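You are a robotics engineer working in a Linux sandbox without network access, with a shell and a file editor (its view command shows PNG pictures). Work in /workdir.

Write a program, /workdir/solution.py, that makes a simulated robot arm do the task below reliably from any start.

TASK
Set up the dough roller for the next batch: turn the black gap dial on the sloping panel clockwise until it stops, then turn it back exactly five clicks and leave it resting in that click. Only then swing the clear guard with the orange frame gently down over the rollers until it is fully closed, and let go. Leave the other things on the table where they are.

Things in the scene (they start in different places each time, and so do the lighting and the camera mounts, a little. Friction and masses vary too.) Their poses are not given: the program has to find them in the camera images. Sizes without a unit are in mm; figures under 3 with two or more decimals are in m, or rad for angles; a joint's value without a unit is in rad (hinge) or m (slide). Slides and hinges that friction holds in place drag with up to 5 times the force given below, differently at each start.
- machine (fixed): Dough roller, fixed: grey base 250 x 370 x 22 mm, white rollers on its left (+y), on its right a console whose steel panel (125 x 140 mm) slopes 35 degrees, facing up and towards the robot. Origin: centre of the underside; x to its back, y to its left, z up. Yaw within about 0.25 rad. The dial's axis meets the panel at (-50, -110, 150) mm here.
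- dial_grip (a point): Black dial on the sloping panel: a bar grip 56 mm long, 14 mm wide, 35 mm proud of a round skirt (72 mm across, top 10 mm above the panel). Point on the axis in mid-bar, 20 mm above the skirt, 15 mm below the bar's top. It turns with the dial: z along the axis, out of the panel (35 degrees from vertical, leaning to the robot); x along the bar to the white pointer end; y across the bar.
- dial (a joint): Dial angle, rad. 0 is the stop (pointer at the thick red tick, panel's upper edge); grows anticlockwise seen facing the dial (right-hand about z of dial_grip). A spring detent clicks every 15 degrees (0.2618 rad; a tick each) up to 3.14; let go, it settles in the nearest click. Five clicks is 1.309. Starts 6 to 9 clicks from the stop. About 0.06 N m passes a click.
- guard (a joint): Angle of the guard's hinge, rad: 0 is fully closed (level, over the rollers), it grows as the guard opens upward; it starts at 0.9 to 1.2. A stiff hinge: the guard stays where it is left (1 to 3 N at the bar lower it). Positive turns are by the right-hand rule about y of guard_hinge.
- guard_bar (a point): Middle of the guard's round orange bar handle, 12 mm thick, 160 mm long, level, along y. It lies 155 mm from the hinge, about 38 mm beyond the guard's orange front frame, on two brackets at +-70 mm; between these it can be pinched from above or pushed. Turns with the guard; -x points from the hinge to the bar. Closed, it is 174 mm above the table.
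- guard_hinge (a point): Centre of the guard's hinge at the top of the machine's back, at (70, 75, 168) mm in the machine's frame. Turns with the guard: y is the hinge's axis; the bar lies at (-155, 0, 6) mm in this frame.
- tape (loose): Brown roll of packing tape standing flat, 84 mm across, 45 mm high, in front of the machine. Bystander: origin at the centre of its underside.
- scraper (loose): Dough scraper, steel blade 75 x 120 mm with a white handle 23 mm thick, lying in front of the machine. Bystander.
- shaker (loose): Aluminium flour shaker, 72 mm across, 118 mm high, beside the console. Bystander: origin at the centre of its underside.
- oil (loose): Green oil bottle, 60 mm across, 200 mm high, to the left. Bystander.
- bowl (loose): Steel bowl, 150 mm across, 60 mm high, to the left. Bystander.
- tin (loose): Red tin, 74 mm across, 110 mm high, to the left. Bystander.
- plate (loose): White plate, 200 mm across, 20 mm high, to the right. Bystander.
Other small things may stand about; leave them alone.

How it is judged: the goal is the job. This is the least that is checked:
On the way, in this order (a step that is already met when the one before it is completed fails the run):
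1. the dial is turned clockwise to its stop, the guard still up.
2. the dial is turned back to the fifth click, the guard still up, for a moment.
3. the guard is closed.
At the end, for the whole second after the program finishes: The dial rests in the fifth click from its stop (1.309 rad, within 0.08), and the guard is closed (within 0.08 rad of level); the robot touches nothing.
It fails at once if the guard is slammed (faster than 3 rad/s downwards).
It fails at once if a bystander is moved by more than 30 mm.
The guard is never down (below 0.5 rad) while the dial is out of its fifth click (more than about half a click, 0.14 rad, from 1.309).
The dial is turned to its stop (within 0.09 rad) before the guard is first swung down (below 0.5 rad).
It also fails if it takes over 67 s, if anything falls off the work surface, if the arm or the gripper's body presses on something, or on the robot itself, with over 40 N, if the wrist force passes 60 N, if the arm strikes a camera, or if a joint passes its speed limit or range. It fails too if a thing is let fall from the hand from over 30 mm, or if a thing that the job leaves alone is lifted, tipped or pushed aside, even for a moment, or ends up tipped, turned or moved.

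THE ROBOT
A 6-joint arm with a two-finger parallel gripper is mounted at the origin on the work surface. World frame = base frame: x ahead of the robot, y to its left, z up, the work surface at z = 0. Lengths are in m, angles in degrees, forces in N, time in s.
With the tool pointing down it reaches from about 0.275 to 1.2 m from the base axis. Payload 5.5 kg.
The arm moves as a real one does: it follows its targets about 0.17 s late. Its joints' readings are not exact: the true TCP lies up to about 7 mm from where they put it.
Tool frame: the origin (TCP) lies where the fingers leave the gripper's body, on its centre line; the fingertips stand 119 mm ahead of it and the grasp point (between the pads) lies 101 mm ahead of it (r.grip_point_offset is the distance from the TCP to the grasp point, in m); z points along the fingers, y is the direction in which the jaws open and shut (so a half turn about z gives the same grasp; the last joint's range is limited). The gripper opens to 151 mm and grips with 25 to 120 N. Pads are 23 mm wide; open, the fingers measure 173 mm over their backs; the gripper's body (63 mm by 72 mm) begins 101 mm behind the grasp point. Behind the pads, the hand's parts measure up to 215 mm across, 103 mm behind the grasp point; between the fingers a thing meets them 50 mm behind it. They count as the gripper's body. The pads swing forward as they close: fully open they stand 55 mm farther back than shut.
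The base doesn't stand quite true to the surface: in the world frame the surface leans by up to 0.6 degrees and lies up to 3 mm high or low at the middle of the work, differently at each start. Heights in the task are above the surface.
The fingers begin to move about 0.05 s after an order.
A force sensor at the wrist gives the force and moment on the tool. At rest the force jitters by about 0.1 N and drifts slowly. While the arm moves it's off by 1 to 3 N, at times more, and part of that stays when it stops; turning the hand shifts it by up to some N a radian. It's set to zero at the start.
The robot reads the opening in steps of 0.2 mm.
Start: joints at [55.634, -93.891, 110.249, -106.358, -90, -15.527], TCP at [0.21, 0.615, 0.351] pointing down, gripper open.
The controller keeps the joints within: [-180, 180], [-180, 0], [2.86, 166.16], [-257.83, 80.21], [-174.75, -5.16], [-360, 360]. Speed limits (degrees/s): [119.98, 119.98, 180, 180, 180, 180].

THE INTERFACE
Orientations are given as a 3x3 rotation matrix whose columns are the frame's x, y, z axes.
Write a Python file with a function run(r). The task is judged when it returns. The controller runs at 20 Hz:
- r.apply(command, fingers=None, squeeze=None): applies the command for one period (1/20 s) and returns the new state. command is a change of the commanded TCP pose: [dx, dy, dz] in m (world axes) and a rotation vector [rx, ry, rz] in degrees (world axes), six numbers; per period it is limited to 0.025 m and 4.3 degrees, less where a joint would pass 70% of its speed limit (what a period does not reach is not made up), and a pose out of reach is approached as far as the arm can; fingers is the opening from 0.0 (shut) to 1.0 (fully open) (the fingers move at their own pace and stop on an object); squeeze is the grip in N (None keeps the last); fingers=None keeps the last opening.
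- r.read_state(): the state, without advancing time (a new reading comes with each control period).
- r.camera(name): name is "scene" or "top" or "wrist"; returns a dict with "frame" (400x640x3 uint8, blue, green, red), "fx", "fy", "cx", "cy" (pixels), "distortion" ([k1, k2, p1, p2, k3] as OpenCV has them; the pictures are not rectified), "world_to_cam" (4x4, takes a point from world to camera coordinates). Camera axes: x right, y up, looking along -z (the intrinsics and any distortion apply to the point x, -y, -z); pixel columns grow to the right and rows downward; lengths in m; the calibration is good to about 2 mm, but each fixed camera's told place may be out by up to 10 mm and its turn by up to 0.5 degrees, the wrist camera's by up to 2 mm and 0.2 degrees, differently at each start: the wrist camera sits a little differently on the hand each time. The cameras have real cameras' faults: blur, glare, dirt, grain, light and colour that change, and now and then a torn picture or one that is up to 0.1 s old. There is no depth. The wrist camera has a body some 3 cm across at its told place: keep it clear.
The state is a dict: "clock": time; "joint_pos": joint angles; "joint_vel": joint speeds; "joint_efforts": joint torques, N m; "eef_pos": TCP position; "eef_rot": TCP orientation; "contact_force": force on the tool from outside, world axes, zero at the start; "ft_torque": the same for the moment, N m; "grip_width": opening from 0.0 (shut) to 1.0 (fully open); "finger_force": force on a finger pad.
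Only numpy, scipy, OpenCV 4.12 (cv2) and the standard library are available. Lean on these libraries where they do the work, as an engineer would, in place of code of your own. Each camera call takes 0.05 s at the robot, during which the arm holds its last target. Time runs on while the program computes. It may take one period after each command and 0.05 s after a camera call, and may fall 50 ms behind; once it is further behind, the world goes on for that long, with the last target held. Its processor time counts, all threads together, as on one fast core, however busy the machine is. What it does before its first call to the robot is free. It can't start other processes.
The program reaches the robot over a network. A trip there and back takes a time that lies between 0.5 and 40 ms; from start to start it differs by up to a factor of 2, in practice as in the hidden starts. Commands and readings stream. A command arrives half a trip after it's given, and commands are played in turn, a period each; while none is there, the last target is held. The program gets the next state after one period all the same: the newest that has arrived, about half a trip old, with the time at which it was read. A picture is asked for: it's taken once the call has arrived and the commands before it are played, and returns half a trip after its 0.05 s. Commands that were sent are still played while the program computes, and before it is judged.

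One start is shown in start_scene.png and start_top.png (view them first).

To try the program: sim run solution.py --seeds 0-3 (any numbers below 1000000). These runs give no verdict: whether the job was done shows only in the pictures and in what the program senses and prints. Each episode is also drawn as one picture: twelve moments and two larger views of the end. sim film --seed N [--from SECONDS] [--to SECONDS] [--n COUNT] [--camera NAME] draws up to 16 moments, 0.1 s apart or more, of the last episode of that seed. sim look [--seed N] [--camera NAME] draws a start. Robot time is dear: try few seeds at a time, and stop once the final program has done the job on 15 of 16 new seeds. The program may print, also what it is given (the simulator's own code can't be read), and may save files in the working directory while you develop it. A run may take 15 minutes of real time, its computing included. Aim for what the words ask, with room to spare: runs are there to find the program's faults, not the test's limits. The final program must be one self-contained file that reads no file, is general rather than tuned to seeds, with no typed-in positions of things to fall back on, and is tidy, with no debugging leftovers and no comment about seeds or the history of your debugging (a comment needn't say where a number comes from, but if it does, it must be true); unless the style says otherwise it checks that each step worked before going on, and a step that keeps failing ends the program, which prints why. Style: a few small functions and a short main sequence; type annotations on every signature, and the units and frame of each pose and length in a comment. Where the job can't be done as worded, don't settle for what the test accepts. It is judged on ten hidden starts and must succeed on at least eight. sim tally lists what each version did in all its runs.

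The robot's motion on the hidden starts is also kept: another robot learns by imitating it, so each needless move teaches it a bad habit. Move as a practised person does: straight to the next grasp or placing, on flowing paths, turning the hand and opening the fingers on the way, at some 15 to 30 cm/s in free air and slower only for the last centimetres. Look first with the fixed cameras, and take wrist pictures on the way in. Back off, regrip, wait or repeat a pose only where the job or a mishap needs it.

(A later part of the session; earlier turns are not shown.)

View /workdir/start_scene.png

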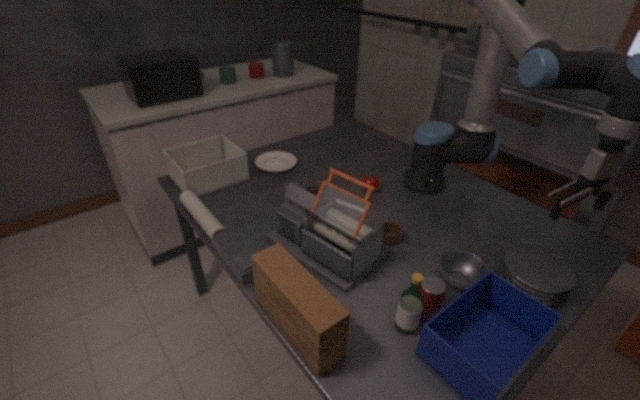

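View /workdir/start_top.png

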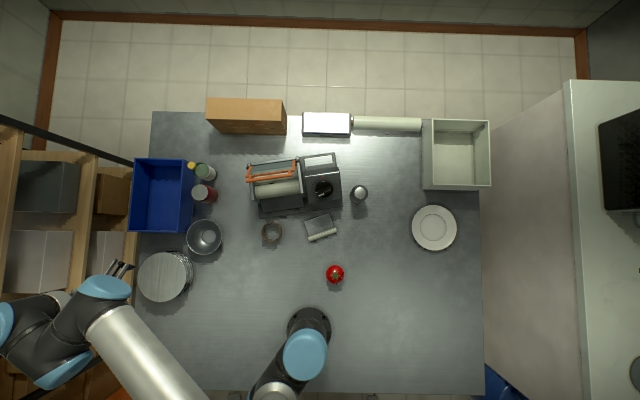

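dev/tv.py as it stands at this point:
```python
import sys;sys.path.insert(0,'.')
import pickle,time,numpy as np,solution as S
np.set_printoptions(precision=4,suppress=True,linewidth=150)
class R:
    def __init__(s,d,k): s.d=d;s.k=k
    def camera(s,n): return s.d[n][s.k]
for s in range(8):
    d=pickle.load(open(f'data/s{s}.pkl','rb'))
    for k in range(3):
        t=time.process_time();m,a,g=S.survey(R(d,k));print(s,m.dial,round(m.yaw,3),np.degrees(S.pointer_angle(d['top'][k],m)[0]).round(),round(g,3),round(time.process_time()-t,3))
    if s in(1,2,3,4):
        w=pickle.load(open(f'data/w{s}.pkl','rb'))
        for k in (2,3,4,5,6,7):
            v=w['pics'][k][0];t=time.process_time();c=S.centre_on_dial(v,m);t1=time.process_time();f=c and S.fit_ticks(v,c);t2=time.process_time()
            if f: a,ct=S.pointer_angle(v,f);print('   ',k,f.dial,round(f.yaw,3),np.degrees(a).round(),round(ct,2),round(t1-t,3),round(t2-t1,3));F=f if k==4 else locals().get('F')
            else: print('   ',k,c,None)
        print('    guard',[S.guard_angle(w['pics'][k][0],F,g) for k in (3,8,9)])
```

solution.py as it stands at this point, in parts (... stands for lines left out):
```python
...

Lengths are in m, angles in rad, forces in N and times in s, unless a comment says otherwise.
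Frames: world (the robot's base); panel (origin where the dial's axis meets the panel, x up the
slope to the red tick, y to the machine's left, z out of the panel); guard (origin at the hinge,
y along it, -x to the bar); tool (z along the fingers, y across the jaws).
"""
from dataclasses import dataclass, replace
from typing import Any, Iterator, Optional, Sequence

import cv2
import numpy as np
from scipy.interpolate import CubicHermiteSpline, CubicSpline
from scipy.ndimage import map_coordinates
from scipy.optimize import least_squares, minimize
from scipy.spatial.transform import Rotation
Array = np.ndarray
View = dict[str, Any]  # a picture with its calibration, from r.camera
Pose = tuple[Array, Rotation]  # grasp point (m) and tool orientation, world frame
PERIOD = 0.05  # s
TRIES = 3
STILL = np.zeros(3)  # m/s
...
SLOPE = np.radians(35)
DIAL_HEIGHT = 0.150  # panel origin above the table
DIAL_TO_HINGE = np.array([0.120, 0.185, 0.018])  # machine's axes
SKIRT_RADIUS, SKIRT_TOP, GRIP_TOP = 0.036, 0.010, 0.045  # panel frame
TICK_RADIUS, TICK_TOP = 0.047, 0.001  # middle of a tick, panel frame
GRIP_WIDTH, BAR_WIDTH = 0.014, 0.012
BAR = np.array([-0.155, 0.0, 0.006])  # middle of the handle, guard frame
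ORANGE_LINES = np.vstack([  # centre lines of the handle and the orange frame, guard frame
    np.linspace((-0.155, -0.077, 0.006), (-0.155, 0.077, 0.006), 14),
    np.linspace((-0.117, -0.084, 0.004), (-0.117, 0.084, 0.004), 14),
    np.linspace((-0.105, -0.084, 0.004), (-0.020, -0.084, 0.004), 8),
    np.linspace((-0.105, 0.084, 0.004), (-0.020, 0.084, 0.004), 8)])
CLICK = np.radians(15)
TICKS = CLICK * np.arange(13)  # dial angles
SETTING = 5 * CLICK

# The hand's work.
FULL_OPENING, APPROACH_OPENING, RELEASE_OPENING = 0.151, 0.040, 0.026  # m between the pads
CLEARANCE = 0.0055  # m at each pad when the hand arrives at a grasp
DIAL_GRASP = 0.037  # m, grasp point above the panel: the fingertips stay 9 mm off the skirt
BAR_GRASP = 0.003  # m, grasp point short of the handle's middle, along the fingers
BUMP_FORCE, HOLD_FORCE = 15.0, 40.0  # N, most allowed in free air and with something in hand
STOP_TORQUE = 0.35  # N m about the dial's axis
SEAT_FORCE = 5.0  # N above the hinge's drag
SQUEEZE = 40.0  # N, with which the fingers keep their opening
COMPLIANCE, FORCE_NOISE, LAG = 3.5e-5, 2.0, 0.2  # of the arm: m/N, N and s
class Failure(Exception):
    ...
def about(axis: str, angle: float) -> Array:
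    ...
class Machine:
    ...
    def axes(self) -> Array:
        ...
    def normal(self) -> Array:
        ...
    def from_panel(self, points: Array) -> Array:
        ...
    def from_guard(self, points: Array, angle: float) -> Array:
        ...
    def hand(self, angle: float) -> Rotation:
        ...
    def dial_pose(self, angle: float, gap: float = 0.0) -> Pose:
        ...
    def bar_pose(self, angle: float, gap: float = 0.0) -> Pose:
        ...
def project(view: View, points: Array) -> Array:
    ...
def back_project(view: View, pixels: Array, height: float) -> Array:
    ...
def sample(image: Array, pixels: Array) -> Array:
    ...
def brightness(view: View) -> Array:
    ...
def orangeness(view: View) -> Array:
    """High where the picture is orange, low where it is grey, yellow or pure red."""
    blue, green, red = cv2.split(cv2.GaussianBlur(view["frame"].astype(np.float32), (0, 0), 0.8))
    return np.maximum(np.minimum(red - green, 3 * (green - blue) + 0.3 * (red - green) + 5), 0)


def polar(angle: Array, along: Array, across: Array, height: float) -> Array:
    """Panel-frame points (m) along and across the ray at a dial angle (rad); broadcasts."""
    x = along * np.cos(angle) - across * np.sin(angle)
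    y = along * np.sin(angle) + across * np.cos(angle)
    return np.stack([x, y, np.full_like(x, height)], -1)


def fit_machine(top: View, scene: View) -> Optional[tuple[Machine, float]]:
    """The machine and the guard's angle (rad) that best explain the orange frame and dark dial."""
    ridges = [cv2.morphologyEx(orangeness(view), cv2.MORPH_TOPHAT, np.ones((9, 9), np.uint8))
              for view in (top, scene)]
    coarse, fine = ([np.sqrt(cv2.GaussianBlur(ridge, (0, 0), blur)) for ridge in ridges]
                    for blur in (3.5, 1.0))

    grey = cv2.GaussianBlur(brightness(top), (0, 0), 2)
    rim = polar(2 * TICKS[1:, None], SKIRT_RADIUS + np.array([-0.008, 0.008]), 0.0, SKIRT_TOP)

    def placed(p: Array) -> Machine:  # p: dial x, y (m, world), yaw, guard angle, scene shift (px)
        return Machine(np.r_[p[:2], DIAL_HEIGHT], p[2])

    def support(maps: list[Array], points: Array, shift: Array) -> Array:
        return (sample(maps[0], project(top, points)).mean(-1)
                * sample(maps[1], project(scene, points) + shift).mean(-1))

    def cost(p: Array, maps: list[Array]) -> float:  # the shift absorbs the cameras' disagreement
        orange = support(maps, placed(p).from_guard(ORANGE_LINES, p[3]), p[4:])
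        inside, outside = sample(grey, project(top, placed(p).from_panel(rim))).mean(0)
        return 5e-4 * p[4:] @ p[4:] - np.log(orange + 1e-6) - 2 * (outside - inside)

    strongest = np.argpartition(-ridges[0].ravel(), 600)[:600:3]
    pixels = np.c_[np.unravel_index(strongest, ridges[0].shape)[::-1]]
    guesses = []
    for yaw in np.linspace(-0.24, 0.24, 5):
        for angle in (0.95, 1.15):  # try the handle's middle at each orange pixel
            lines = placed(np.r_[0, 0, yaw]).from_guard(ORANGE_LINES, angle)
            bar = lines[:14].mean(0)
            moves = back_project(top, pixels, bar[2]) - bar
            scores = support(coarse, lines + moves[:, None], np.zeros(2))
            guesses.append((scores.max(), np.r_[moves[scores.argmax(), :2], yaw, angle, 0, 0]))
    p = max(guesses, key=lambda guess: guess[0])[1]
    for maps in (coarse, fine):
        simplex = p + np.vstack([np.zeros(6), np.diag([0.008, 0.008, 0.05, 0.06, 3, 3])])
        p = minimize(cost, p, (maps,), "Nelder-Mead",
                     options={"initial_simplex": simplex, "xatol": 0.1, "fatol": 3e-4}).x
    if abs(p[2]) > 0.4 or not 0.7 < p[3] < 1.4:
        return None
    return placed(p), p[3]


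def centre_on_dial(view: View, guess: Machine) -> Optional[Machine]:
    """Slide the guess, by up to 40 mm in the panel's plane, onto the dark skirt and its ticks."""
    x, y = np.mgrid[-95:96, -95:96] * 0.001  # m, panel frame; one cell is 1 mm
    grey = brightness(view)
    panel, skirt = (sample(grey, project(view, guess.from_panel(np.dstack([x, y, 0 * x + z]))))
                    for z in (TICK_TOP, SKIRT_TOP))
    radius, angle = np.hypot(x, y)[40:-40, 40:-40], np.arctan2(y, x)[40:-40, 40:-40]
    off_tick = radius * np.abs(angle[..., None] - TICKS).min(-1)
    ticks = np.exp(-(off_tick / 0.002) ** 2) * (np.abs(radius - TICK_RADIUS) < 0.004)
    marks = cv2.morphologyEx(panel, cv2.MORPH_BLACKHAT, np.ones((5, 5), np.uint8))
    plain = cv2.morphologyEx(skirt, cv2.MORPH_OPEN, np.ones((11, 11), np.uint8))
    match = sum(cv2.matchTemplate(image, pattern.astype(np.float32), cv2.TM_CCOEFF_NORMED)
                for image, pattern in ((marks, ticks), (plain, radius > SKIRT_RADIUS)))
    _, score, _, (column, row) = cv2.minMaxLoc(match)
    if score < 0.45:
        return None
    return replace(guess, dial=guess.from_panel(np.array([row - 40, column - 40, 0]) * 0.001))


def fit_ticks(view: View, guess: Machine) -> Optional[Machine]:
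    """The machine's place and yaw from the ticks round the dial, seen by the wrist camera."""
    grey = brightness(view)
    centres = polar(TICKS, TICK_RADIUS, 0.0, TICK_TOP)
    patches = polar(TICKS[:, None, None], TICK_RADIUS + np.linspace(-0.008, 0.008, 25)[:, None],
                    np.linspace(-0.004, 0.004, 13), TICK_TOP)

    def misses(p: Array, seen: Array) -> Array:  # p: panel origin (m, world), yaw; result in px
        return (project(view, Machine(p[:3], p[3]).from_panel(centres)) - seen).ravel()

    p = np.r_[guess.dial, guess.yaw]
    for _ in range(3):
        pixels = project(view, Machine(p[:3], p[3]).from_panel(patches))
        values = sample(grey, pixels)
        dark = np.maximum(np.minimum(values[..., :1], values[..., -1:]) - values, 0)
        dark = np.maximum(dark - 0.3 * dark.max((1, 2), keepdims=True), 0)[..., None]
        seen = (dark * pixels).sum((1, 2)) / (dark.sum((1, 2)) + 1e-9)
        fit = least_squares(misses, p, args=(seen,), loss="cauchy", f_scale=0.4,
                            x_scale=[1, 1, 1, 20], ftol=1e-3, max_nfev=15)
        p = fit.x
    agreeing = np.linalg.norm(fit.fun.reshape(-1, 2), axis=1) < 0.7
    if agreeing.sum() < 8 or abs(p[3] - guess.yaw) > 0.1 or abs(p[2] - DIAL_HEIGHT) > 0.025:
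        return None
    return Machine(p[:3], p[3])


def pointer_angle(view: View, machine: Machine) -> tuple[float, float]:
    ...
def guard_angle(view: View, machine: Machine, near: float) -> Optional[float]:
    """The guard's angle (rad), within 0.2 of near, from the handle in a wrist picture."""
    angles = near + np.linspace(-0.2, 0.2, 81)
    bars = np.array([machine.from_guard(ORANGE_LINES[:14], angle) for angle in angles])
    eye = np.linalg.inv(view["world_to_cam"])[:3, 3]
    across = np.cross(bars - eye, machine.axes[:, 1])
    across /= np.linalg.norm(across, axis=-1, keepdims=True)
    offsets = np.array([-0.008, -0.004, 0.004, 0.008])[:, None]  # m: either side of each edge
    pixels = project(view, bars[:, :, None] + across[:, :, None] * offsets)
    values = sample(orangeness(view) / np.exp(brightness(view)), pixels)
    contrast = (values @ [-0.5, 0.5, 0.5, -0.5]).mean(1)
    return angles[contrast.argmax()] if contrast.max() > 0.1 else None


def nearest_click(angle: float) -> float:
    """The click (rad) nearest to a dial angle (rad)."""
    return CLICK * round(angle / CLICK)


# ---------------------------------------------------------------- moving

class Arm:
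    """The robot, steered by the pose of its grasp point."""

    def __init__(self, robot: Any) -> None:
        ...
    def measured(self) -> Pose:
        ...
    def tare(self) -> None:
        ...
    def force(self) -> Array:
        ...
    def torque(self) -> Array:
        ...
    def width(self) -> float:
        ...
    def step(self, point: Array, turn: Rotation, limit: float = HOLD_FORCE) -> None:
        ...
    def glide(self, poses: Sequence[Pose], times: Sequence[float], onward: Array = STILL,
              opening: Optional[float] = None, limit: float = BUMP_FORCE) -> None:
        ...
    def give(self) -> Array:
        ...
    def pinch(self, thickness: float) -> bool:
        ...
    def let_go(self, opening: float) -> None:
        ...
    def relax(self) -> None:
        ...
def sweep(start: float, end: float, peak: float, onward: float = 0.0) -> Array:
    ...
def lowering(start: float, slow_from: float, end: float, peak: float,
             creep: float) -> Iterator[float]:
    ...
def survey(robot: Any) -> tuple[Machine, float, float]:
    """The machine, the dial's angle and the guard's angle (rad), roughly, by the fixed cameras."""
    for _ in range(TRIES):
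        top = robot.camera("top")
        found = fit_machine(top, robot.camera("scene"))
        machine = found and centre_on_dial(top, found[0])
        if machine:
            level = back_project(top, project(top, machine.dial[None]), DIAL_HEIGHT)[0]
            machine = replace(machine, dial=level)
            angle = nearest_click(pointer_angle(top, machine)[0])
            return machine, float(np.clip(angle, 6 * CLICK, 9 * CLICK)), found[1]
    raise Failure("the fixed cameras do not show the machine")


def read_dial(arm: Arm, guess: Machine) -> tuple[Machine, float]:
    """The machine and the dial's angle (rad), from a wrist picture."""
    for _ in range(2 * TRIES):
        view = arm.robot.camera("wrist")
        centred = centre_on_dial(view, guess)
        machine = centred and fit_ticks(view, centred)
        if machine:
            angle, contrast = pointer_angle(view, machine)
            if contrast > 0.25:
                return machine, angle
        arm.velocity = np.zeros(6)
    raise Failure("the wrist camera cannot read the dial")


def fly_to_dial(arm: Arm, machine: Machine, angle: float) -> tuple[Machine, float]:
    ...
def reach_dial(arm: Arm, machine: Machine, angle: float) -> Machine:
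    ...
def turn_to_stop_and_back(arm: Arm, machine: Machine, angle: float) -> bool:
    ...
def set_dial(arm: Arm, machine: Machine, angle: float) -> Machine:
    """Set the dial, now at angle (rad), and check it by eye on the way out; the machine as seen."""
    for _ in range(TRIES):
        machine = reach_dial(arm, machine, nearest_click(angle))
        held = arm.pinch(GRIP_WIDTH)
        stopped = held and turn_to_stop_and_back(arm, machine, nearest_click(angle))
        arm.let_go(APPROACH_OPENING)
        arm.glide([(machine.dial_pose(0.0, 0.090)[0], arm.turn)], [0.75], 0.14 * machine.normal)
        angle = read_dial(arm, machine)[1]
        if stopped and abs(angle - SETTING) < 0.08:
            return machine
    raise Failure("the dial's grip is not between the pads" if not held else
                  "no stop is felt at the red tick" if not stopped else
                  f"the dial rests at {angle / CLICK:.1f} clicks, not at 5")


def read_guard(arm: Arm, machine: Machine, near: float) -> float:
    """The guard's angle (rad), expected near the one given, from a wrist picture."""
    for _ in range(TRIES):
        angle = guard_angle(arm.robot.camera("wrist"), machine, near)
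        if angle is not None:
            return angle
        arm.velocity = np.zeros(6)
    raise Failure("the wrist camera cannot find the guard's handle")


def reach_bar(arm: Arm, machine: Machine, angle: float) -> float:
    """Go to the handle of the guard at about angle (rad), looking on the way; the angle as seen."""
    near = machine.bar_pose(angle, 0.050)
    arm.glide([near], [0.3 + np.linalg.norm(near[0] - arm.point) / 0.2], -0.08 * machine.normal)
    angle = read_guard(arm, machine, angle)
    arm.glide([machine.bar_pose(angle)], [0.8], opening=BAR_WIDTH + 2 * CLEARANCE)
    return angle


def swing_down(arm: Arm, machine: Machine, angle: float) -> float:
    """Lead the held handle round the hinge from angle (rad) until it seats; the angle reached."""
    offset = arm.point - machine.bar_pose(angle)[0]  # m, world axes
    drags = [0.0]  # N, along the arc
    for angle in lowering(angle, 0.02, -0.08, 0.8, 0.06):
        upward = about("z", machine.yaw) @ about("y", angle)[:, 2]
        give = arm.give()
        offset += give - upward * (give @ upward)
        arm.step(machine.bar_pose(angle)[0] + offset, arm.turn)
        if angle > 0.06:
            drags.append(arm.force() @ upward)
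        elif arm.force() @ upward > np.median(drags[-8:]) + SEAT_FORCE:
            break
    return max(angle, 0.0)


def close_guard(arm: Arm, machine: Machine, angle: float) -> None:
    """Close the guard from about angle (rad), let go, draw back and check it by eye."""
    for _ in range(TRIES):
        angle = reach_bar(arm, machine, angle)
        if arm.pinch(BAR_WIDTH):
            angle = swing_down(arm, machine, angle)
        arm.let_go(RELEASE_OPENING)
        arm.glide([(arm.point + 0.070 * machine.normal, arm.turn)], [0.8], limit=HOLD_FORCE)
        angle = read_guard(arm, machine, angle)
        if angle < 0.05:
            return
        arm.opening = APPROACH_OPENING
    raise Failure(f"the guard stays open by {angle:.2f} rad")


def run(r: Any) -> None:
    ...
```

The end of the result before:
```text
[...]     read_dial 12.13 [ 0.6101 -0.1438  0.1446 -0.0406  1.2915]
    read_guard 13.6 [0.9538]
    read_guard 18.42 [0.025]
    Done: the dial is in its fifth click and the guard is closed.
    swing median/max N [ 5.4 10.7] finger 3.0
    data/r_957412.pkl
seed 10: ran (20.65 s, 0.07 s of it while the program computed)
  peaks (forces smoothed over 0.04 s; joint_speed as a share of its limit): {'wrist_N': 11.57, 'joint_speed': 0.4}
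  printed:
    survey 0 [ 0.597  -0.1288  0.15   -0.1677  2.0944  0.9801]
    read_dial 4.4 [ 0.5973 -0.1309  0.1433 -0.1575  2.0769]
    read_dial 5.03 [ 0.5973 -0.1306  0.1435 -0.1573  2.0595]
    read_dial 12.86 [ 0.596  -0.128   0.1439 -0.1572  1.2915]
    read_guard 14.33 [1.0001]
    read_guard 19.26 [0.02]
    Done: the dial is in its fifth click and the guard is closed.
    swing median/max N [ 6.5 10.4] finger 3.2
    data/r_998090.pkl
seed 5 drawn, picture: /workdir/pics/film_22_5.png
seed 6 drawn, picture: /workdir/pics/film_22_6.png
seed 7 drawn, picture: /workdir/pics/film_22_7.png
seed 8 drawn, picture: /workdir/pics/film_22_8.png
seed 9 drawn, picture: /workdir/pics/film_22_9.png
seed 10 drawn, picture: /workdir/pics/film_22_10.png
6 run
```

```bash
cd /workdir; cat > dev/ck.py <<'E'
import sys,pickle,numpy as np,cv2
sys.path.insert(0,'.');import solution as S
np.set_printoptions(precision=1,suppress=True,linewidth=190)
rows=[]
for k in sys.argv[1:]:
    d=pickle.load(open(f'data/r_{k}.pkl','rb'));e=[e for e in d['ev'] if e[0]=='reach_dial'][-1][2];m=S.Machine(np.array(e[:3]),e[3])
    sw=[s for g,s,c,f in d['L'] if g=='swing_down']
    def ang(st):
        g=st['eef_pos']+st['eef_rot'][:,2]*.1007;h=S.about('z',m.yaw).T@(g-S.BAR_GRASP*m.normal-m.dial)-S.DIAL_TO_HINGE;return np.arctan2(h[2],-h[0])-.0387
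    tt=[s for g,s,c,f in d['L'] if g.startswith('turn_to')];a=[np.degrees(np.arctan2(*(m.axes.T@s['eef_rot'][:,0])[1::-1])) for s in tt]
    tq=np.array([s['ft_torque']@m.normal for s in tt]);i=int(np.argmin(a))
    print(k,'Fz',np.array([s['contact_force'][2] for s in sw[-14:]]),'end %.3f'%ang(sw[-1]),'| dial min %.1f deg, tq %.2f, click tq %.2f'%(a[i],tq.max(),tq[:i-12].max()))
    W=[p[3] for p in d['pics'] if p[0]=='wrist'];row=[]
    for v in (W[0],W[-3],W[-2],W[-1]):
        im=cv2.resize(v['frame'],None,fx=2,fy=2,interpolation=cv2.INTER_CUBIC)
        P=m.from_guard(S.ORANGE_LINES,0) if v is W[-1] else m.from_panel(S.polar(np.r_[S.SETTING],.056,0.,0.)) if v is W[-3] else np.zeros((0,3))
        for p in S.project(v,P): cv2.circle(im,tuple((p*2+1).astype(int)),2,(0,255,0),-1)
        row.append(im[200:500,450:900])
    rows.append(np.hstack(row))
cv2.imwrite('/tmp/m.png',np.vstack(rows))
E
python3 dev/ck.py 944080 925668 950364 936636 957412 998090
```

View /tmp/m.png

```text
944080 Fz [ 4.8  5.   4.6  5.1  5.2  5.2  5.   4.4  4.7  4.5  4.5  9.3  9.9 10.5] end -0.001 | dial min -2.4 deg, tq 0.59, click tq 0.21
925668 Fz [1.9 1.  2.8 2.3 2.3 2.9 1.5 2.4 1.9 1.5 2.  2.3 1.7 9.1] end 0.029 | dial min -2.0 deg, tq 0.53, click tq 0.22
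950364 Fz [ 5.8  5.6  6.4  6.3  6.3  5.8  5.1  5.5  5.4  5.3  8.  10.6 11.  12. ] end 0.004 | dial min -2.8 deg, tq 0.61, click tq 0.12
936636 Fz [ 5.5  4.6  4.7  5.3  4.8  5.   5.3  5.   5.2  8.6  9.3  9.9 10.8 11.8] end 0.013 | dial min -2.8 deg, tq 0.58, click tq 0.10
957412 Fz [ 4.8  4.3  3.4  4.   4.3  4.2  4.6  4.7  4.7  4.5  4.5  4.8  9.4 10.4] end 0.019 | dial min -2.4 deg, tq 0.54, click tq 0.11
998090 Fz [ 4.7  5.   5.5  5.5  4.7  4.5  5.5  5.3  5.   4.9  4.9  8.9  9.6 10.4] end 0.028 | dial min -2.4 deg, tq 0.55, click tq 0.15
```

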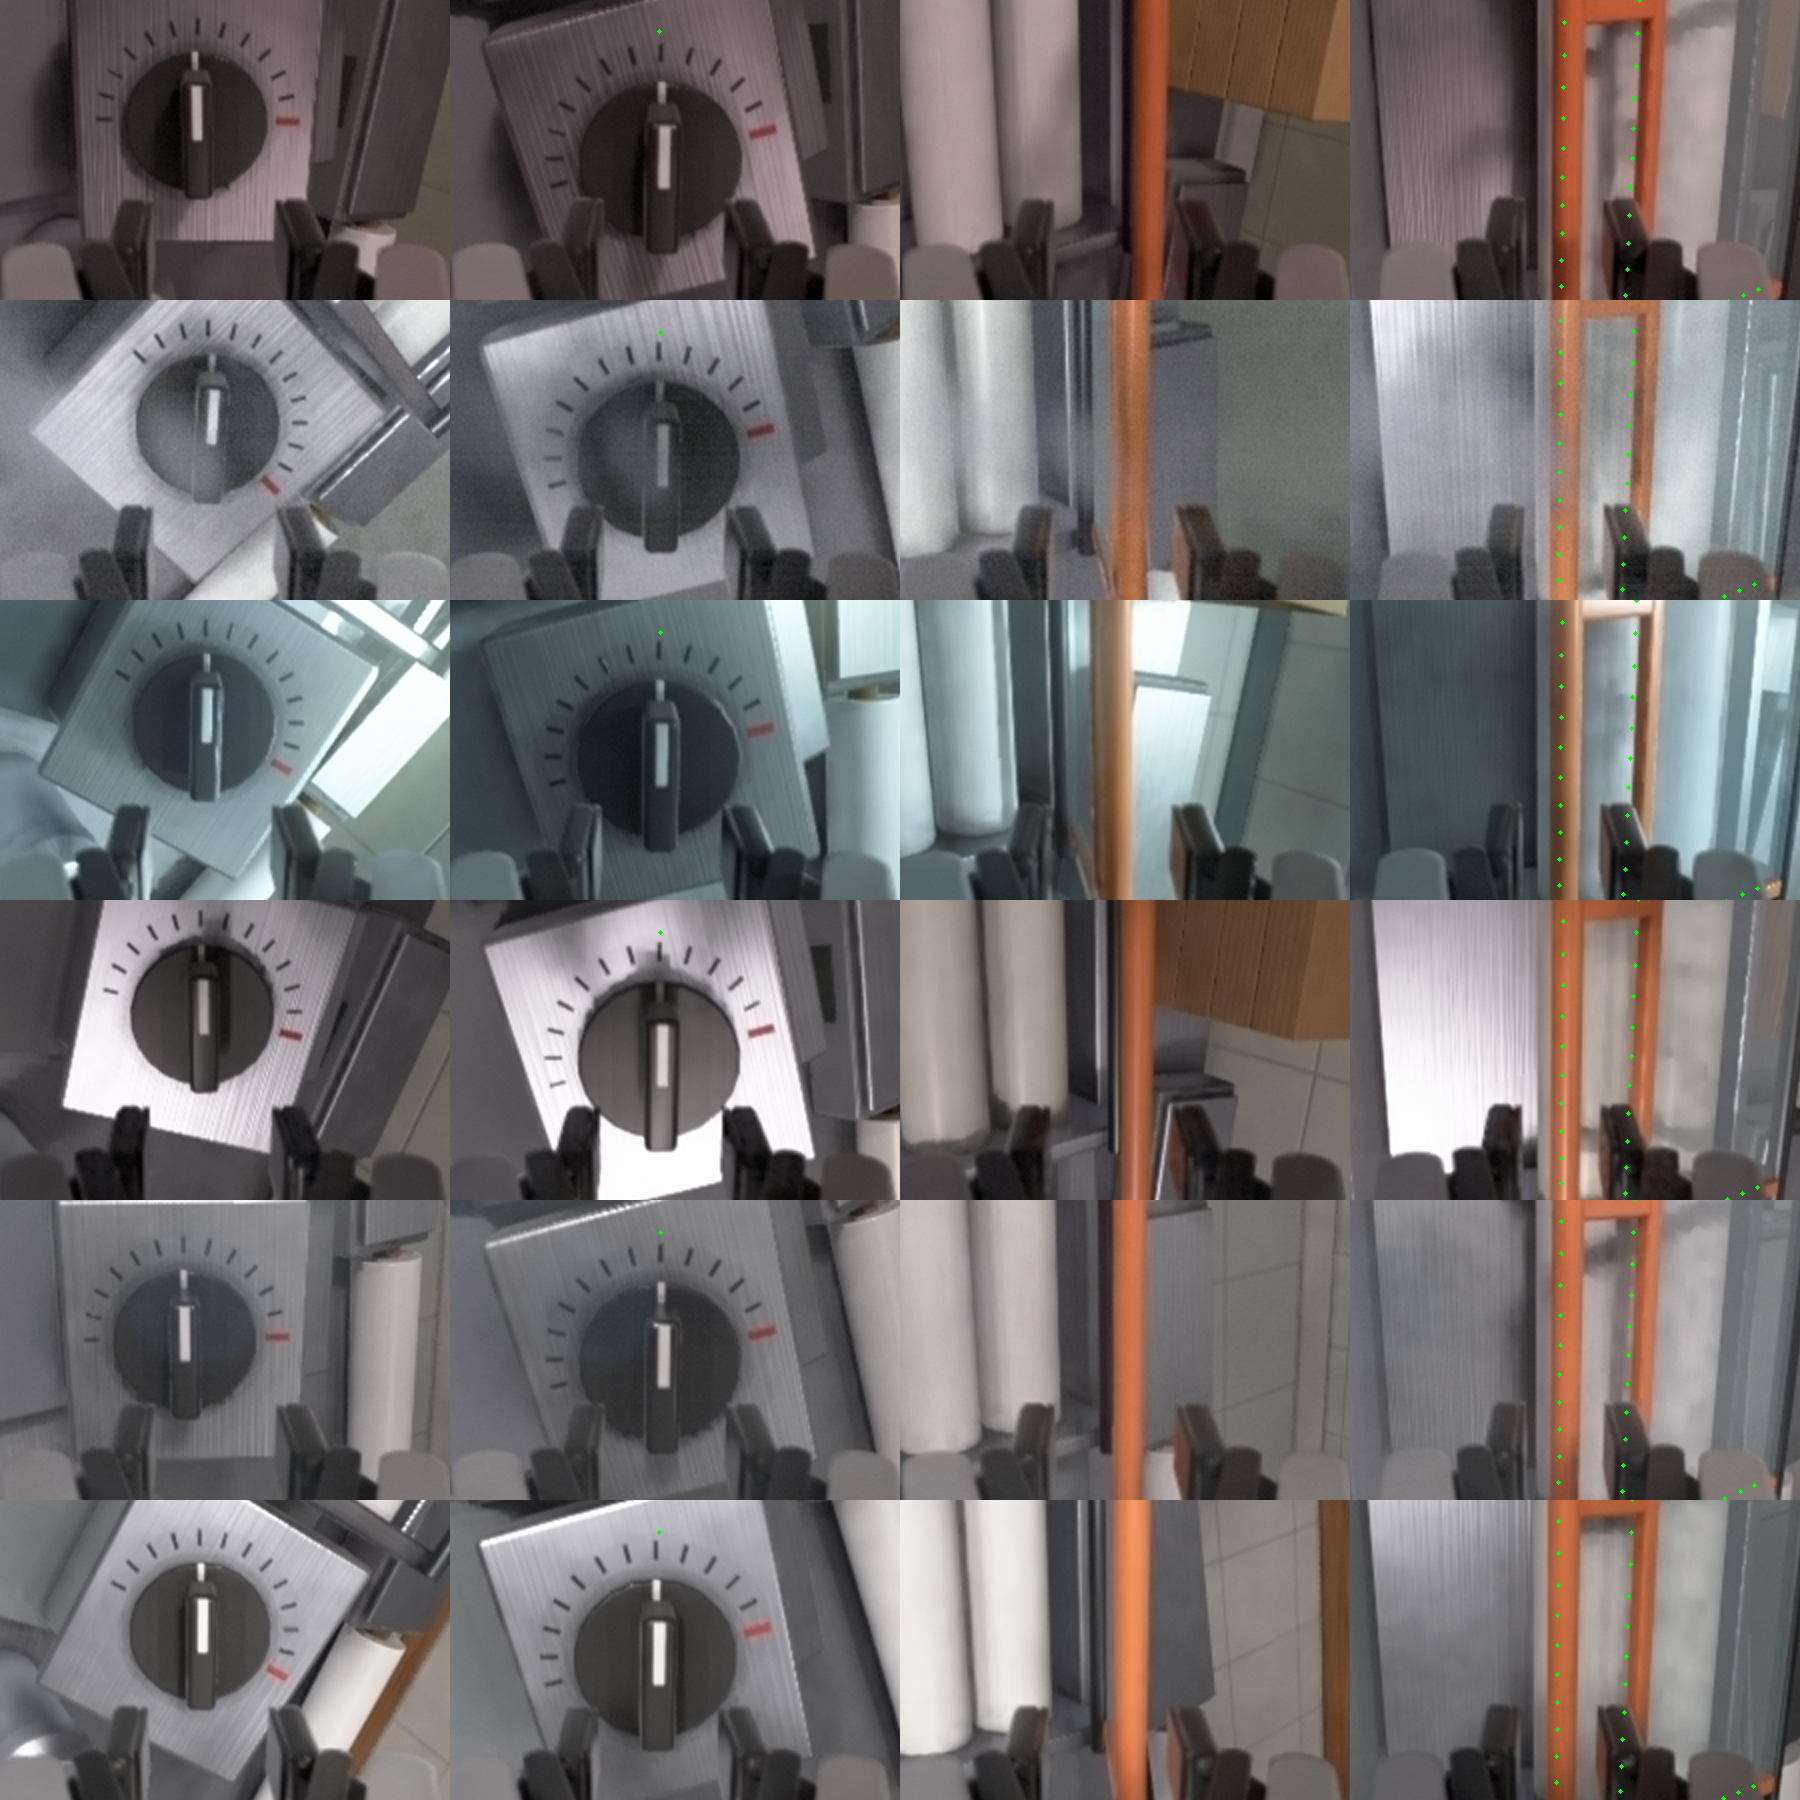

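```bash
cd /workdir; cat > dev/mg.py <<'E'
import sys,pickle,glob,numpy as np,cv2,types
src=open('solution.py').read()
src=src.replace("    if score < ","    Q['match']=score\n    if score < ").replace("    if agreeing.sum()","    Q['ticks']=agreeing.sum()\n    if agreeing.sum()").replace("    return angles[contrast.argmax()] if","    Q['bar']=contrast.max()\n    return angles[contrast.argmax()] if")
S=types.ModuleType('S');sys.modules['S']=S;S.Q=Q={};exec(src,S.__dict__)
rng=np.random.default_rng(0)
def bad(v):
    f=v['frame'].astype('f4')*rng.uniform(.4,1.3)*rng.uniform(.85,1.15,3)+rng.uniform(0,25)
    f=cv2.GaussianBlur(f,(0,0),rng.uniform(.3,1.0))+rng.normal(0,rng.uniform(1,4),f.shape)
    return dict(v,frame=np.clip(f,0,255).astype('u1'))
for fn in sorted(glob.glob('data/r_*.pkl')):
    d=pickle.load(open(fn,'rb'));e=[e for e in d['ev'] if e[0]=='read_dial'][1][2];m=S.Machine(np.array(e[:3]),e[3])
    e=d['ev'][0][2];m0=S.Machine(np.array(e[:3]),e[3]);gs=[e[2][0] for e in d['ev'] if e[0]=='read_guard']
    P=[p[3] for p in d['pics']];S.centre_on_dial(P[0],m0);o=f"{fn[7:13]} top {Q['match']:.2f} |"
    for v in (P[2],P[3],P[-3]):
        f=S.fit_ticks(v,S.centre_on_dial(v,m0));o+=f" {Q['match']:.2f} {Q['ticks']} {S.pointer_angle(v,f)[1]:.2f} |"
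    for v,g in zip(P[-2:],gs): S.guard_angle(v,m,g);o+=f" bar {Q['bar']:.2f}"
    none=np.zeros(3,int);wrong=none.copy()
    for k in range(5):
        r=S.fit_machine(bad(P[0]),bad(P[1]));c=r and S.centre_on_dial(bad(P[0]),r[0])
        if not c: none[0]+=1
        elif np.linalg.norm((c.dial-m.dial)[:2])>.025 or abs(c.yaw-m.yaw)>.07 or abs(r[1]-gs[0])>.12: wrong[0]+=1
        for v in (P[2],P[3],P[-3]):
            a0=S.pointer_angle(v,S.fit_ticks(v,S.centre_on_dial(v,m0)))[0]
            v=bad(v);c=S.centre_on_dial(v,m0);f=c and S.fit_ticks(v,c);a=f and S.pointer_angle(v,f)
            if not f or a[1]<=S.POINTER_CONTRAST: none[1]+=1
            elif np.linalg.norm(f.dial-m.dial)>.006 or abs(a[0]-a0)>.06: wrong[1]+=1
        for v,g in zip(P[-2:],gs):
            a=S.guard_angle(bad(v),m,g+.05)
            if a is None: none[2]+=1
            elif abs(a-g)>.02: wrong[2]+=1
    print(o,'degraded none',none,'wrong',wrong)
E
python3 - <<'E'
s=open('solution.py').read()
def rep(a,b):
    global s
    assert s.count(a)==1,a
    s=s.replace(a,b)
rep("contrast > 0.25","contrast > POINTER_CONTRAST")
rep("SETTING = 5 * CLICK\n","SETTING = 5 * CLICK\n\n# Least contrasts that count as seen.\nPOINTER_CONTRAST, BAR_CONTRAST = 0.25, 0.1\n")
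rep("contrast.max() > 0.1 ","contrast.max() > BAR_CONTRAST ")
open('solution.py','w').write(s)
E
python3 dev/mg.py
```

```text
925668 top 1.15 | 1.42 12 0.83 | 1.30 11 0.74 | 1.24 13 0.65 | bar 0.28 bar 0.27 degraded none [0 0 0] wrong [0 0 0]
934661 top 1.12 | 1.48 13 1.03 | 1.28 11 1.09 | 1.19 13 1.13 | bar 0.27 bar 0.38 degraded none [0 0 0] wrong [0 0 0]
936636 top 1.19 | 1.33 12 1.10 | 1.00 13 1.09 | 0.82 13 1.02 | bar 0.32 bar 0.37 degraded none [3 0 0] wrong [0 0 0]
944080 top 1.11 | 1.33 12 1.37 | 0.99 13 1.32 | 1.07 13 1.36 | bar 0.34 bar 0.50 degraded none [0 0 0] wrong [4 0 5]
950364 top 0.98 | 1.32 13 0.78 | 1.14 12 0.89 | 1.02 13 1.05 | bar 0.18 bar 0.25 degraded none [0 0 1] wrong [0 0 0]
957412 top 0.93 | 1.46 13 0.85 | 1.17 13 0.89 | 1.34 13 1.00 | bar 0.34 bar 0.37 degraded none [0 0 0] wrong [0 0 0]
978314 top 0.89 | 1.46 13 0.84 | 1.29 11 0.90 | 1.25 12 0.91 | bar 0.27 bar 0.33 degraded none [0 0 0] wrong [0 0 0]
998090 top 1.23 | 1.40 13 1.14 | 1.22 12 1.13 | 1.15 13 1.16 | bar 0.31 bar 0.42 degraded none [0 0 0] wrong [0 0 0]
```

```bash
cd /workdir; cat > dev/mg2.py <<'E'
exec(open('dev/mg.py').read().split("for fn in")[0])
np.set_printoptions(precision=3,suppress=True)
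rows=[]
for k in (936636,944080):
    d=pickle.load(open(f'data/r_{k}.pkl','rb'));e=[e for e in d['ev'] if e[0]=='read_dial'][1][2];m=S.Machine(np.array(e[:3]),e[3]);P=[p[3] for p in d['pics']]
    gs=[e[2][0] for e in d['ev'] if e[0]=='read_guard'];print(m,gs)
    for i in range(8):
        r=S.fit_machine(bad(P[0]),bad(P[1]));print(r,[S.guard_angle(bad(v),m,g+.05) for v,g in zip(P[-2:],gs)])
    rows.append(np.hstack([P[0]['frame'],P[1]['frame'],P[-2]['frame']]))
cv2.imwrite('/tmp/m.png',np.vstack(rows))
E
python3 dev/mg2.py
```

View /tmp/m.png

```text
Machine(dial=array([ 0.593, -0.036,  0.144]), yaw=np.float64(0.1577700154801757)) [np.float64(0.9407248812311682), np.float64(0.014999999999999986)]
(Machine(dial=array([ 0.599, -0.043,  0.15 ]), yaw=np.float64(0.14171155408010577)), np.float64(0.9119973553680094)) [np.float64(0.9407248812311682), np.float64(0.014999999999999972)]
None [np.float64(0.9407248812311682), np.float64(0.019999999999999976)]
(Machine(dial=array([ 0.6  , -0.043,  0.15 ]), yaw=np.float64(0.15595118889668613)), np.float64(0.9219396634823611)) [np.float64(0.9407248812311682), np.float64(0.014999999999999972)]
(Machine(dial=array([ 1.243, -0.7  ,  0.15 ]), yaw=np.float64(0.027751434240258638)), np.float64(1.0248048704243402)) [np.float64(0.9407248812311682), np.float64(0.014999999999999972)]
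(Machine(dial=array([ 0.599, -0.043,  0.15 ]), yaw=np.float64(0.13775559580909866)), np.float64(0.9078519703235438)) [np.float64(0.9407248812311682), np.float64(0.014999999999999972)]
(Machine(dial=array([ 0.6  , -0.043,  0.15 ]), yaw=np.float64(0.1380460721889355)), np.float64(0.9074675076667194)) [np.float64(0.9457248812311682), np.float64(0.014999999999999972)]
(Machine(dial=array([ 0.599, -0.043,  0.15 ]), yaw=np.float64(0.15516798494179052)), np.float64(0.9284881184984923)) [np.float64(0.9407248812311682), np.float64(0.014999999999999972)]
(Machine(dial=array([ 1.222, -0.595,  0.15 ]), yaw=np.float64(-0.17529679772743376)), np.float64(0.8539132669321023)) [np.float64(0.9407248812311682), np.float64(0.014999999999999972)]
Machine(dial=array([ 0.6  , -0.059,  0.143]), yaw=np.float64(0.19312096702355125)) [np.float64(0.9010220979728292), np.float64(0.014999999999999986)]
(Machine(dial=array([0.697, 0.033, 0.15 ]), yaw=np.float64(0.03309560891942671)), np.float64(1.304494054333439)) [np.float64(0.9060220979728292), np.float64(0.019999999999999976)]
(Machine(dial=array([ 0.614, -0.066,  0.15 ]), yaw=np.float64(0.21203605596921726)), np.float64(0.8588744694279823)) [np.float64(0.9210220979728292), np.float64(0.019999999999999976)]
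(Machine(dial=array([ 0.614, -0.066,  0.15 ]), yaw=np.float64(0.20736751422762695)), np.float64(0.8558888277008658)) [np.float64(0.9310220979728292), np.float64(0.019999999999999976)]
(Machine(dial=array([ 0.613, -0.066,  0.15 ]), yaw=np.float64(0.20851979971279166)), np.float64(0.8588985677130014)) [np.float64(0.9210220979728292), np.float64(0.019999999999999976)]
(Machine(dial=array([ 0.616, -0.066,  0.15 ]), yaw=np.float64(0.20841504046437304)), np.float64(0.8413681912688467)) [np.float64(0.9210220979728292), np.float64(0.019999999999999976)]
(Machine(dial=array([ 0.613, -0.066,  0.15 ]), yaw=np.float64(0.2085339591268417)), np.float64(0.8627867819622992)) [np.float64(0.9210220979728292), np.float64(0.019999999999999976)]
(Machine(dial=array([ 0.609, -0.075,  0.15 ]), yaw=np.float64(0.3015613592885773)), np.float64(0.9950290335519628)) [np.float64(0.9210220979728292), np.float64(0.019999999999999976)]
(Machine(dial=array([ 0.616, -0.065,  0.15 ]), yaw=np.float64(0.2101616415654401)), np.float64(0.8409709162262813)) [np.float64(0.9210220979728292), np.float64(0.019999999999999976)]
```

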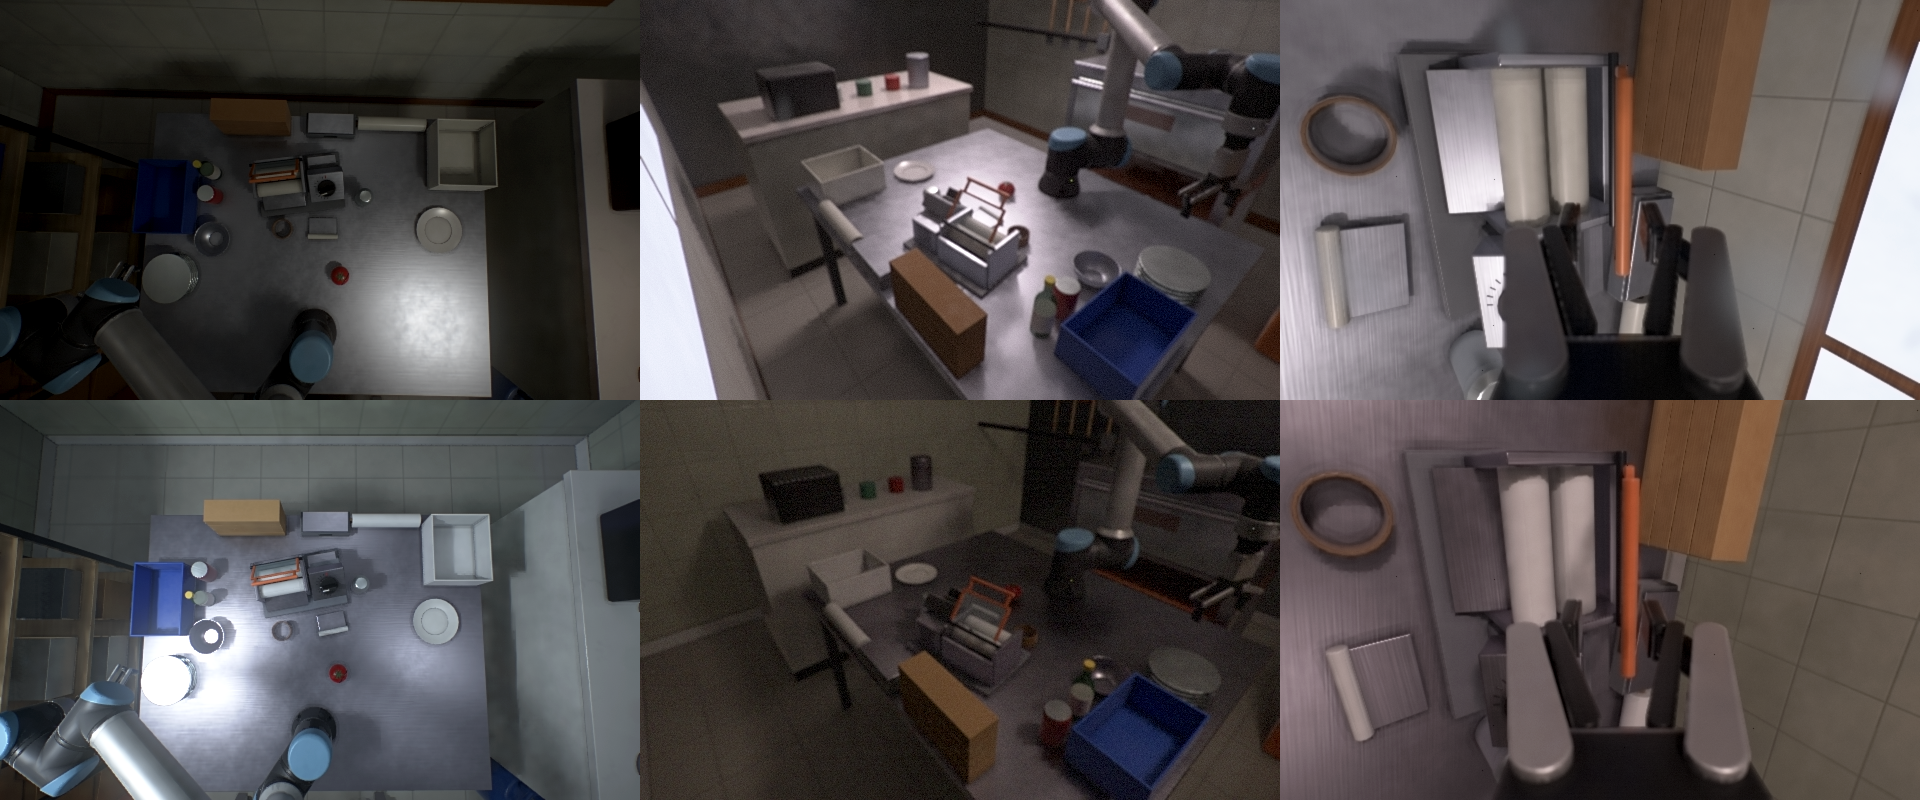

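```bash
cd /workdir; python3 - <<'E'
s=open('solution.py').read()
def rep(a,b):
    global s
    assert s.count(a)==1,a
    s=s.replace(a,b)
rep('''    blue, green, red = cv2.split(cv2.GaussianBlur(view["frame"].astype(np.float32), (0, 0), 0.8))
''','''    image = cv2.GaussianBlur(view["frame"].astype(np.float32), (0, 0), 0.8)
    some = image[::8, ::8].reshape(-1, 3) + 8
    cast = np.median(some / some.mean(1, keepdims=True), axis=0)  # most of the room is grey
    blue, green, red = (channel / gain for channel, gain in zip(cv2.split(image), cast))
''')
a=s.index("def fit_machine(");b=s.index("def centre_on_dial(")
s=s[:a]+'''def likeness(views: Sequence[View], maps: Sequence[Array], p: Array, moves: Array) -> Array:
    """How well the top and scene views show an orange frame and a dark dial where p puts them.

    maps: thin orange in each view, and the top view's brightness. p: dial x, y (m, world), yaw and
    guard angle (rad), and a shift (px) of the scene view that absorbs the cameras' disagreement.
    There is one score for each of the moves (m, world axes) of the whole machine.
    """
    machine = Machine(np.r_[p[:2], DIAL_HEIGHT], p[2])
    lines = machine.from_guard(ORANGE_LINES, p[3]) + moves[:, None]
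    orange = (sample(maps[0], project(views[0], lines)).mean(1)
              * sample(maps[1], project(views[1], lines) + p[4:]).mean(1))
    rim = sample(maps[2], project(views[0], machine.from_panel(SKIRT_RIM) + moves[:, None, None]))
    dark = np.minimum(rim[..., 1] - rim[..., 0], 0.6).mean(1)
    return np.log(orange + 1e-6) + 2 * dark - 5e-4 * p[4:] @ p[4:]


def fit_machine(top: View, scene: View) -> Optional[tuple[Machine, float]]:
    """The machine and the guard's angle (rad) that best explain both fixed views."""
    views = (top, scene)
    ridges = [cv2.morphologyEx(orangeness(view), cv2.MORPH_TOPHAT, np.ones((9, 9), np.uint8))
              for view in views]
    coarse, fine = ([*(np.sqrt(cv2.GaussianBlur(ridge, (0, 0), blur)) for ridge in ridges),
                     cv2.GaussianBlur(brightness(top), (0, 0), 2)] for blur in (3.5, 1.0))
    strongest = np.argsort(-ridges[0].ravel())[:2400:4]
    pixels = np.c_[np.unravel_index(strongest, ridges[0].shape)[::-1]]

    def guess(yaw: float, angle: float) -> tuple[float, Array]:
        """Try the handle's middle at each orange pixel; the best score, with its p."""
        bar = Machine(np.r_[0, 0, DIAL_HEIGHT], yaw).from_guard(BAR, angle)
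        moves = back_project(top, pixels, bar[2]) - bar
        scores = likeness(views, coarse, np.r_[0, 0, yaw, angle, 0, 0], moves)
        scores[np.linalg.norm(moves, axis=1) > REACH] = -np.inf
        return scores.max(), np.r_[moves[scores.argmax(), :2], yaw, angle, 0, 0]

    def refine(p: Array, maps: Sequence[Array]) -> tuple[float, Array]:
        simplex = p + np.vstack([np.zeros(6), np.diag([0.008, 0.008, 0.05, 0.06, 3, 3])])
        fit = minimize(lambda q: -likeness(views, maps, q, np.zeros((1, 3)))[0], p,
                       method="Nelder-Mead",
                       options={"initial_simplex": simplex, "xatol": 0.5, "fatol": 2e-3})
        return -fit.fun, fit.x

    guesses = sorted((guess(yaw, angle) for yaw in np.linspace(-0.24, 0.24, 5)
                      for angle in (0.95, 1.15)), key=itemgetter(0))
    p = max((refine(p, coarse) for _, p in guesses[-3:]), key=itemgetter(0))[1]
    p = refine(p, fine)[1]
    if abs(p[2]) > 0.4 or not 0.7 < p[3] < 1.4:
        return None
    return Machine(np.r_[p[:2], DIAL_HEIGHT], p[2]), p[3]


'''+s[b:]
rep("from typing","from operator import itemgetter\nfrom typing")
rep("TRIES = 3\n","TRIES = 3\nREACH = 1.2  # m from the base's axis\n")
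rep('''    rim = sample(maps[2], project(views[0], machine.from_panel(SKIRT_RIM) + moves[:, None, None]))
''','''    rim = polar(2 * TICKS[1:, None], SKIRT_RADIUS + np.array([-0.008, 0.008]), 0.0, SKIRT_TOP)
    rim = sample(maps[2], project(views[0], machine.from_panel(rim) + moves[:, None, None]))
''')
rep('''        machine = reach_dial(arm, machine, nearest_click(angle))
''','''        machine = reach_dial(arm, machine, angle)
''')
rep("machine, nearest_click(angle))\n","machine, angle)\n")
rep('''def nearest_click(angle: float) -> float:
    """The click (rad) nearest to a dial angle (rad)."""
    return CLICK * round(angle / CLICK)


''','')
rep("angle = nearest_click(pointer_angle(top, machine)[0])","angle = pointer_angle(top, machine)[0]")
rep("lowering(angle, 0.02, -0.08, 0.8, 0.06)","lowering(angle, 0.02, -0.08, 0.8, 0.07)")
rep("if angle > 0.06:","if angle > 0.08:")
rep("if angle < 0.05:","if angle < 0.06:")
rep("POINTER_CONTRAST, BAR_CONTRAST = 0.25, 0.1","POINTER_CONTRAST, BAR_CONTRAST = 0.25, 0.08")
open('solution.py','w').write(s)
E
python3 dev/mg.py; python3 dev/tv.py | grep -v '^    [0-9]'
cat > dev/mg3.py <<'E'
exec(open('dev/mg.py').read().split("for fn in")[0])
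for s in range(8):
    d=pickle.load(open(f'data/s{s}.pkl','rb'));t,c=d['top'][0],d['scene'][0];m,g=S.fit_machine(t,c);o=[]
    for i in range(8):
        r=S.fit_machine(bad(t),bad(c));o.append(r and (round(np.linalg.norm(r[0].dial-m.dial)*1000),round((r[0].yaw-m.yaw)*100),round((r[1]-g)*100)))
    print(s,o)
E
python3 dev/mg3.py
```

```text
925668 top 1.15 | 1.42 12 0.83 | 1.30 11 0.74 | 1.24 13 0.65 | bar 0.28 bar 0.26 degraded none [0 0 0] wrong [0 0 0]
934661 top 1.12 | 1.48 13 1.03 | 1.28 11 1.09 | 1.19 13 1.13 | bar 0.29 bar 0.39 degraded none [0 0 0] wrong [0 0 0]
936636 top 1.19 | 1.33 12 1.10 | 1.00 13 1.09 | 0.82 13 1.02 | bar 0.31 bar 0.35 degraded none [0 0 0] wrong [0 0 0]
944080 top 1.11 | 1.33 12 1.37 | 0.99 13 1.32 | 1.07 13 1.36 | bar 0.28 bar 0.44 degraded none [0 0 0] wrong [0 0 4]
950364 top 0.98 | 1.32 13 0.78 | 1.14 12 0.89 | 1.02 13 1.05 | bar 0.19 bar 0.29 degraded none [0 0 0] wrong [0 0 0]
957412 top 0.93 | 1.46 13 0.85 | 1.17 13 0.89 | 1.34 13 1.00 | bar 0.33 bar 0.37 degraded none [0 0 0] wrong [0 0 0]
978314 top 0.89 | 1.46 13 0.84 | 1.29 11 0.90 | 1.25 12 0.91 | bar 0.26 bar 0.32 degraded none [0 0 0] wrong [0 0 0]
998090 top 1.23 | 1.40 13 1.14 | 1.22 12 1.13 | 1.15 13 1.16 | bar 0.31 bar 0.42 degraded none [0 0 0] wrong [0 0 0]
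0 [ 0.5903 -0.0314  0.15  ] -0.169 133.0 1.177 0.245
0 [ 0.5899 -0.031   0.15  ] -0.166 132.0 1.184 0.239
0 [ 0.5902 -0.0309  0.15  ] -0.169 133.0 1.178 0.278
1 [ 0.5954 -0.0982  0.15  ] 0.088 136.0 0.92 0.265
1 [ 0.5971 -0.0989  0.15  ] 0.114 134.0 0.953 0.259
1 [ 0.5962 -0.0988  0.15  ] 0.095 134.0 0.925 0.256
    guard [np.float64(0.955473604604975), np.float64(0.945473604604975), np.float64(0.9804736046049749)]
2 [ 0.6262 -0.0564  0.15  ] 0.257 117.0 1.13 0.217
2 [ 0.6266 -0.0554  0.15  ] 0.256 118.0 1.129 0.209
2 [ 0.627  -0.0582  0.15  ] 0.261 116.0 1.129 0.251
    guard [np.float64(1.0639031602685232), np.float64(1.008903160268523), np.float64(1.0639031602685232)]
3 [ 0.5685 -0.147   0.15  ] 0.056 132.0 0.985 0.291
3 [ 0.5691 -0.147   0.15  ] 0.057 132.0 0.983 0.25
3 [ 0.5687 -0.1467  0.15  ] 0.056 132.0 0.983 0.292
    guard [np.float64(0.9726606086272187), np.float64(0.9676606086272187), np.float64(0.9876606086272187)]
4 [ 0.5905 -0.0829  0.15  ] -0.204 118.0 0.972 0.264
4 [ 0.5901 -0.0824  0.15  ] -0.211 119.0 0.96 0.252
4 [ 0.5906 -0.0829  0.15  ] -0.207 119.0 0.963 0.276
    guard [np.float64(0.9831381120132419), np.float64(0.9981381120132419), np.float64(1.0081381120132418)]
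5 [ 0.6022 -0.0645  0.15  ] 0.208 92.0 0.861 0.308
5 [ 0.6022 -0.0647  0.15  ] 0.204 92.0 0.866 0.297
5 [ 0.6023 -0.0638  0.15  ] 0.21 93.0 0.855 0.248
6 [ 0.5871 -0.1205  0.15  ] -0.045 129.0 1.044 0.235
6 [ 0.5873 -0.1211  0.15  ] -0.049 130.0 1.032 0.247
6 [ 0.5871 -0.1212  0.15  ] -0.048 129.0 1.035 0.24
7 [ 0.6248 -0.1618  0.15  ] 0.252 121.0 1.152 0.238
7 [ 0.6242 -0.162   0.15  ] 0.249 120.0 1.144 0.231
7 [ 0.6245 -0.1616  0.15  ] 0.249 121.0 1.151 0.298
0 [(2, -1, 1), (2, -1, 0), (2, -1, 0), (2, 0, 1), (2, 0, 1), (2, -1, 0), (2, 0, 1), (2, -1, 0)]
1 [(4, 0, 2), (1, 1, 1), (4, 0, 3), (2, 1, 3), (4, 1, 3), (3, 1, 2), (3, 0, 2), (3, 0, 2)]
2 [(1, 0, 0), (1, 0, 0), (2, 0, 1), (1, -1, -1), (2, -1, 0), (1, 0, 0), (1, 0, 0), (1, 0, 0)]
3 [(1, 0, 0), (2, 0, -1), (2, 1, 0), (2, 0, -1), (2, 0, -1), (2, 1, 0), (2, 0, -2), (3, -1, -3)]
4 [(2, 0, 1), (0, 1, 0), (1, -1, -2), (1, 2, 3), (2, 3, 3), (1, 1, 0), (1, 0, 0), (1, -1, -1)]
5 [(1, 0, 1), (2, 1, 2), (3, 1, -1), (3, 0, -2), (1, 0, 0), (2, 0, -1), (0, 0, 0), (3, 2, 0)]
6 [(2, 3, 3), (5, 1, 0), (2, 2, 1), (2, 1, 0), (2, 1, 0), (2, 2, 2), (3, 2, 1), (5, 2, 2)]
7 [(0, 0, 1), (0, 0, 0), (1, 0, -1), (1, 1, 0), (1, 0, 0), (1, 0, 0), (1, 0, -1), (0, 0, 0)]
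```

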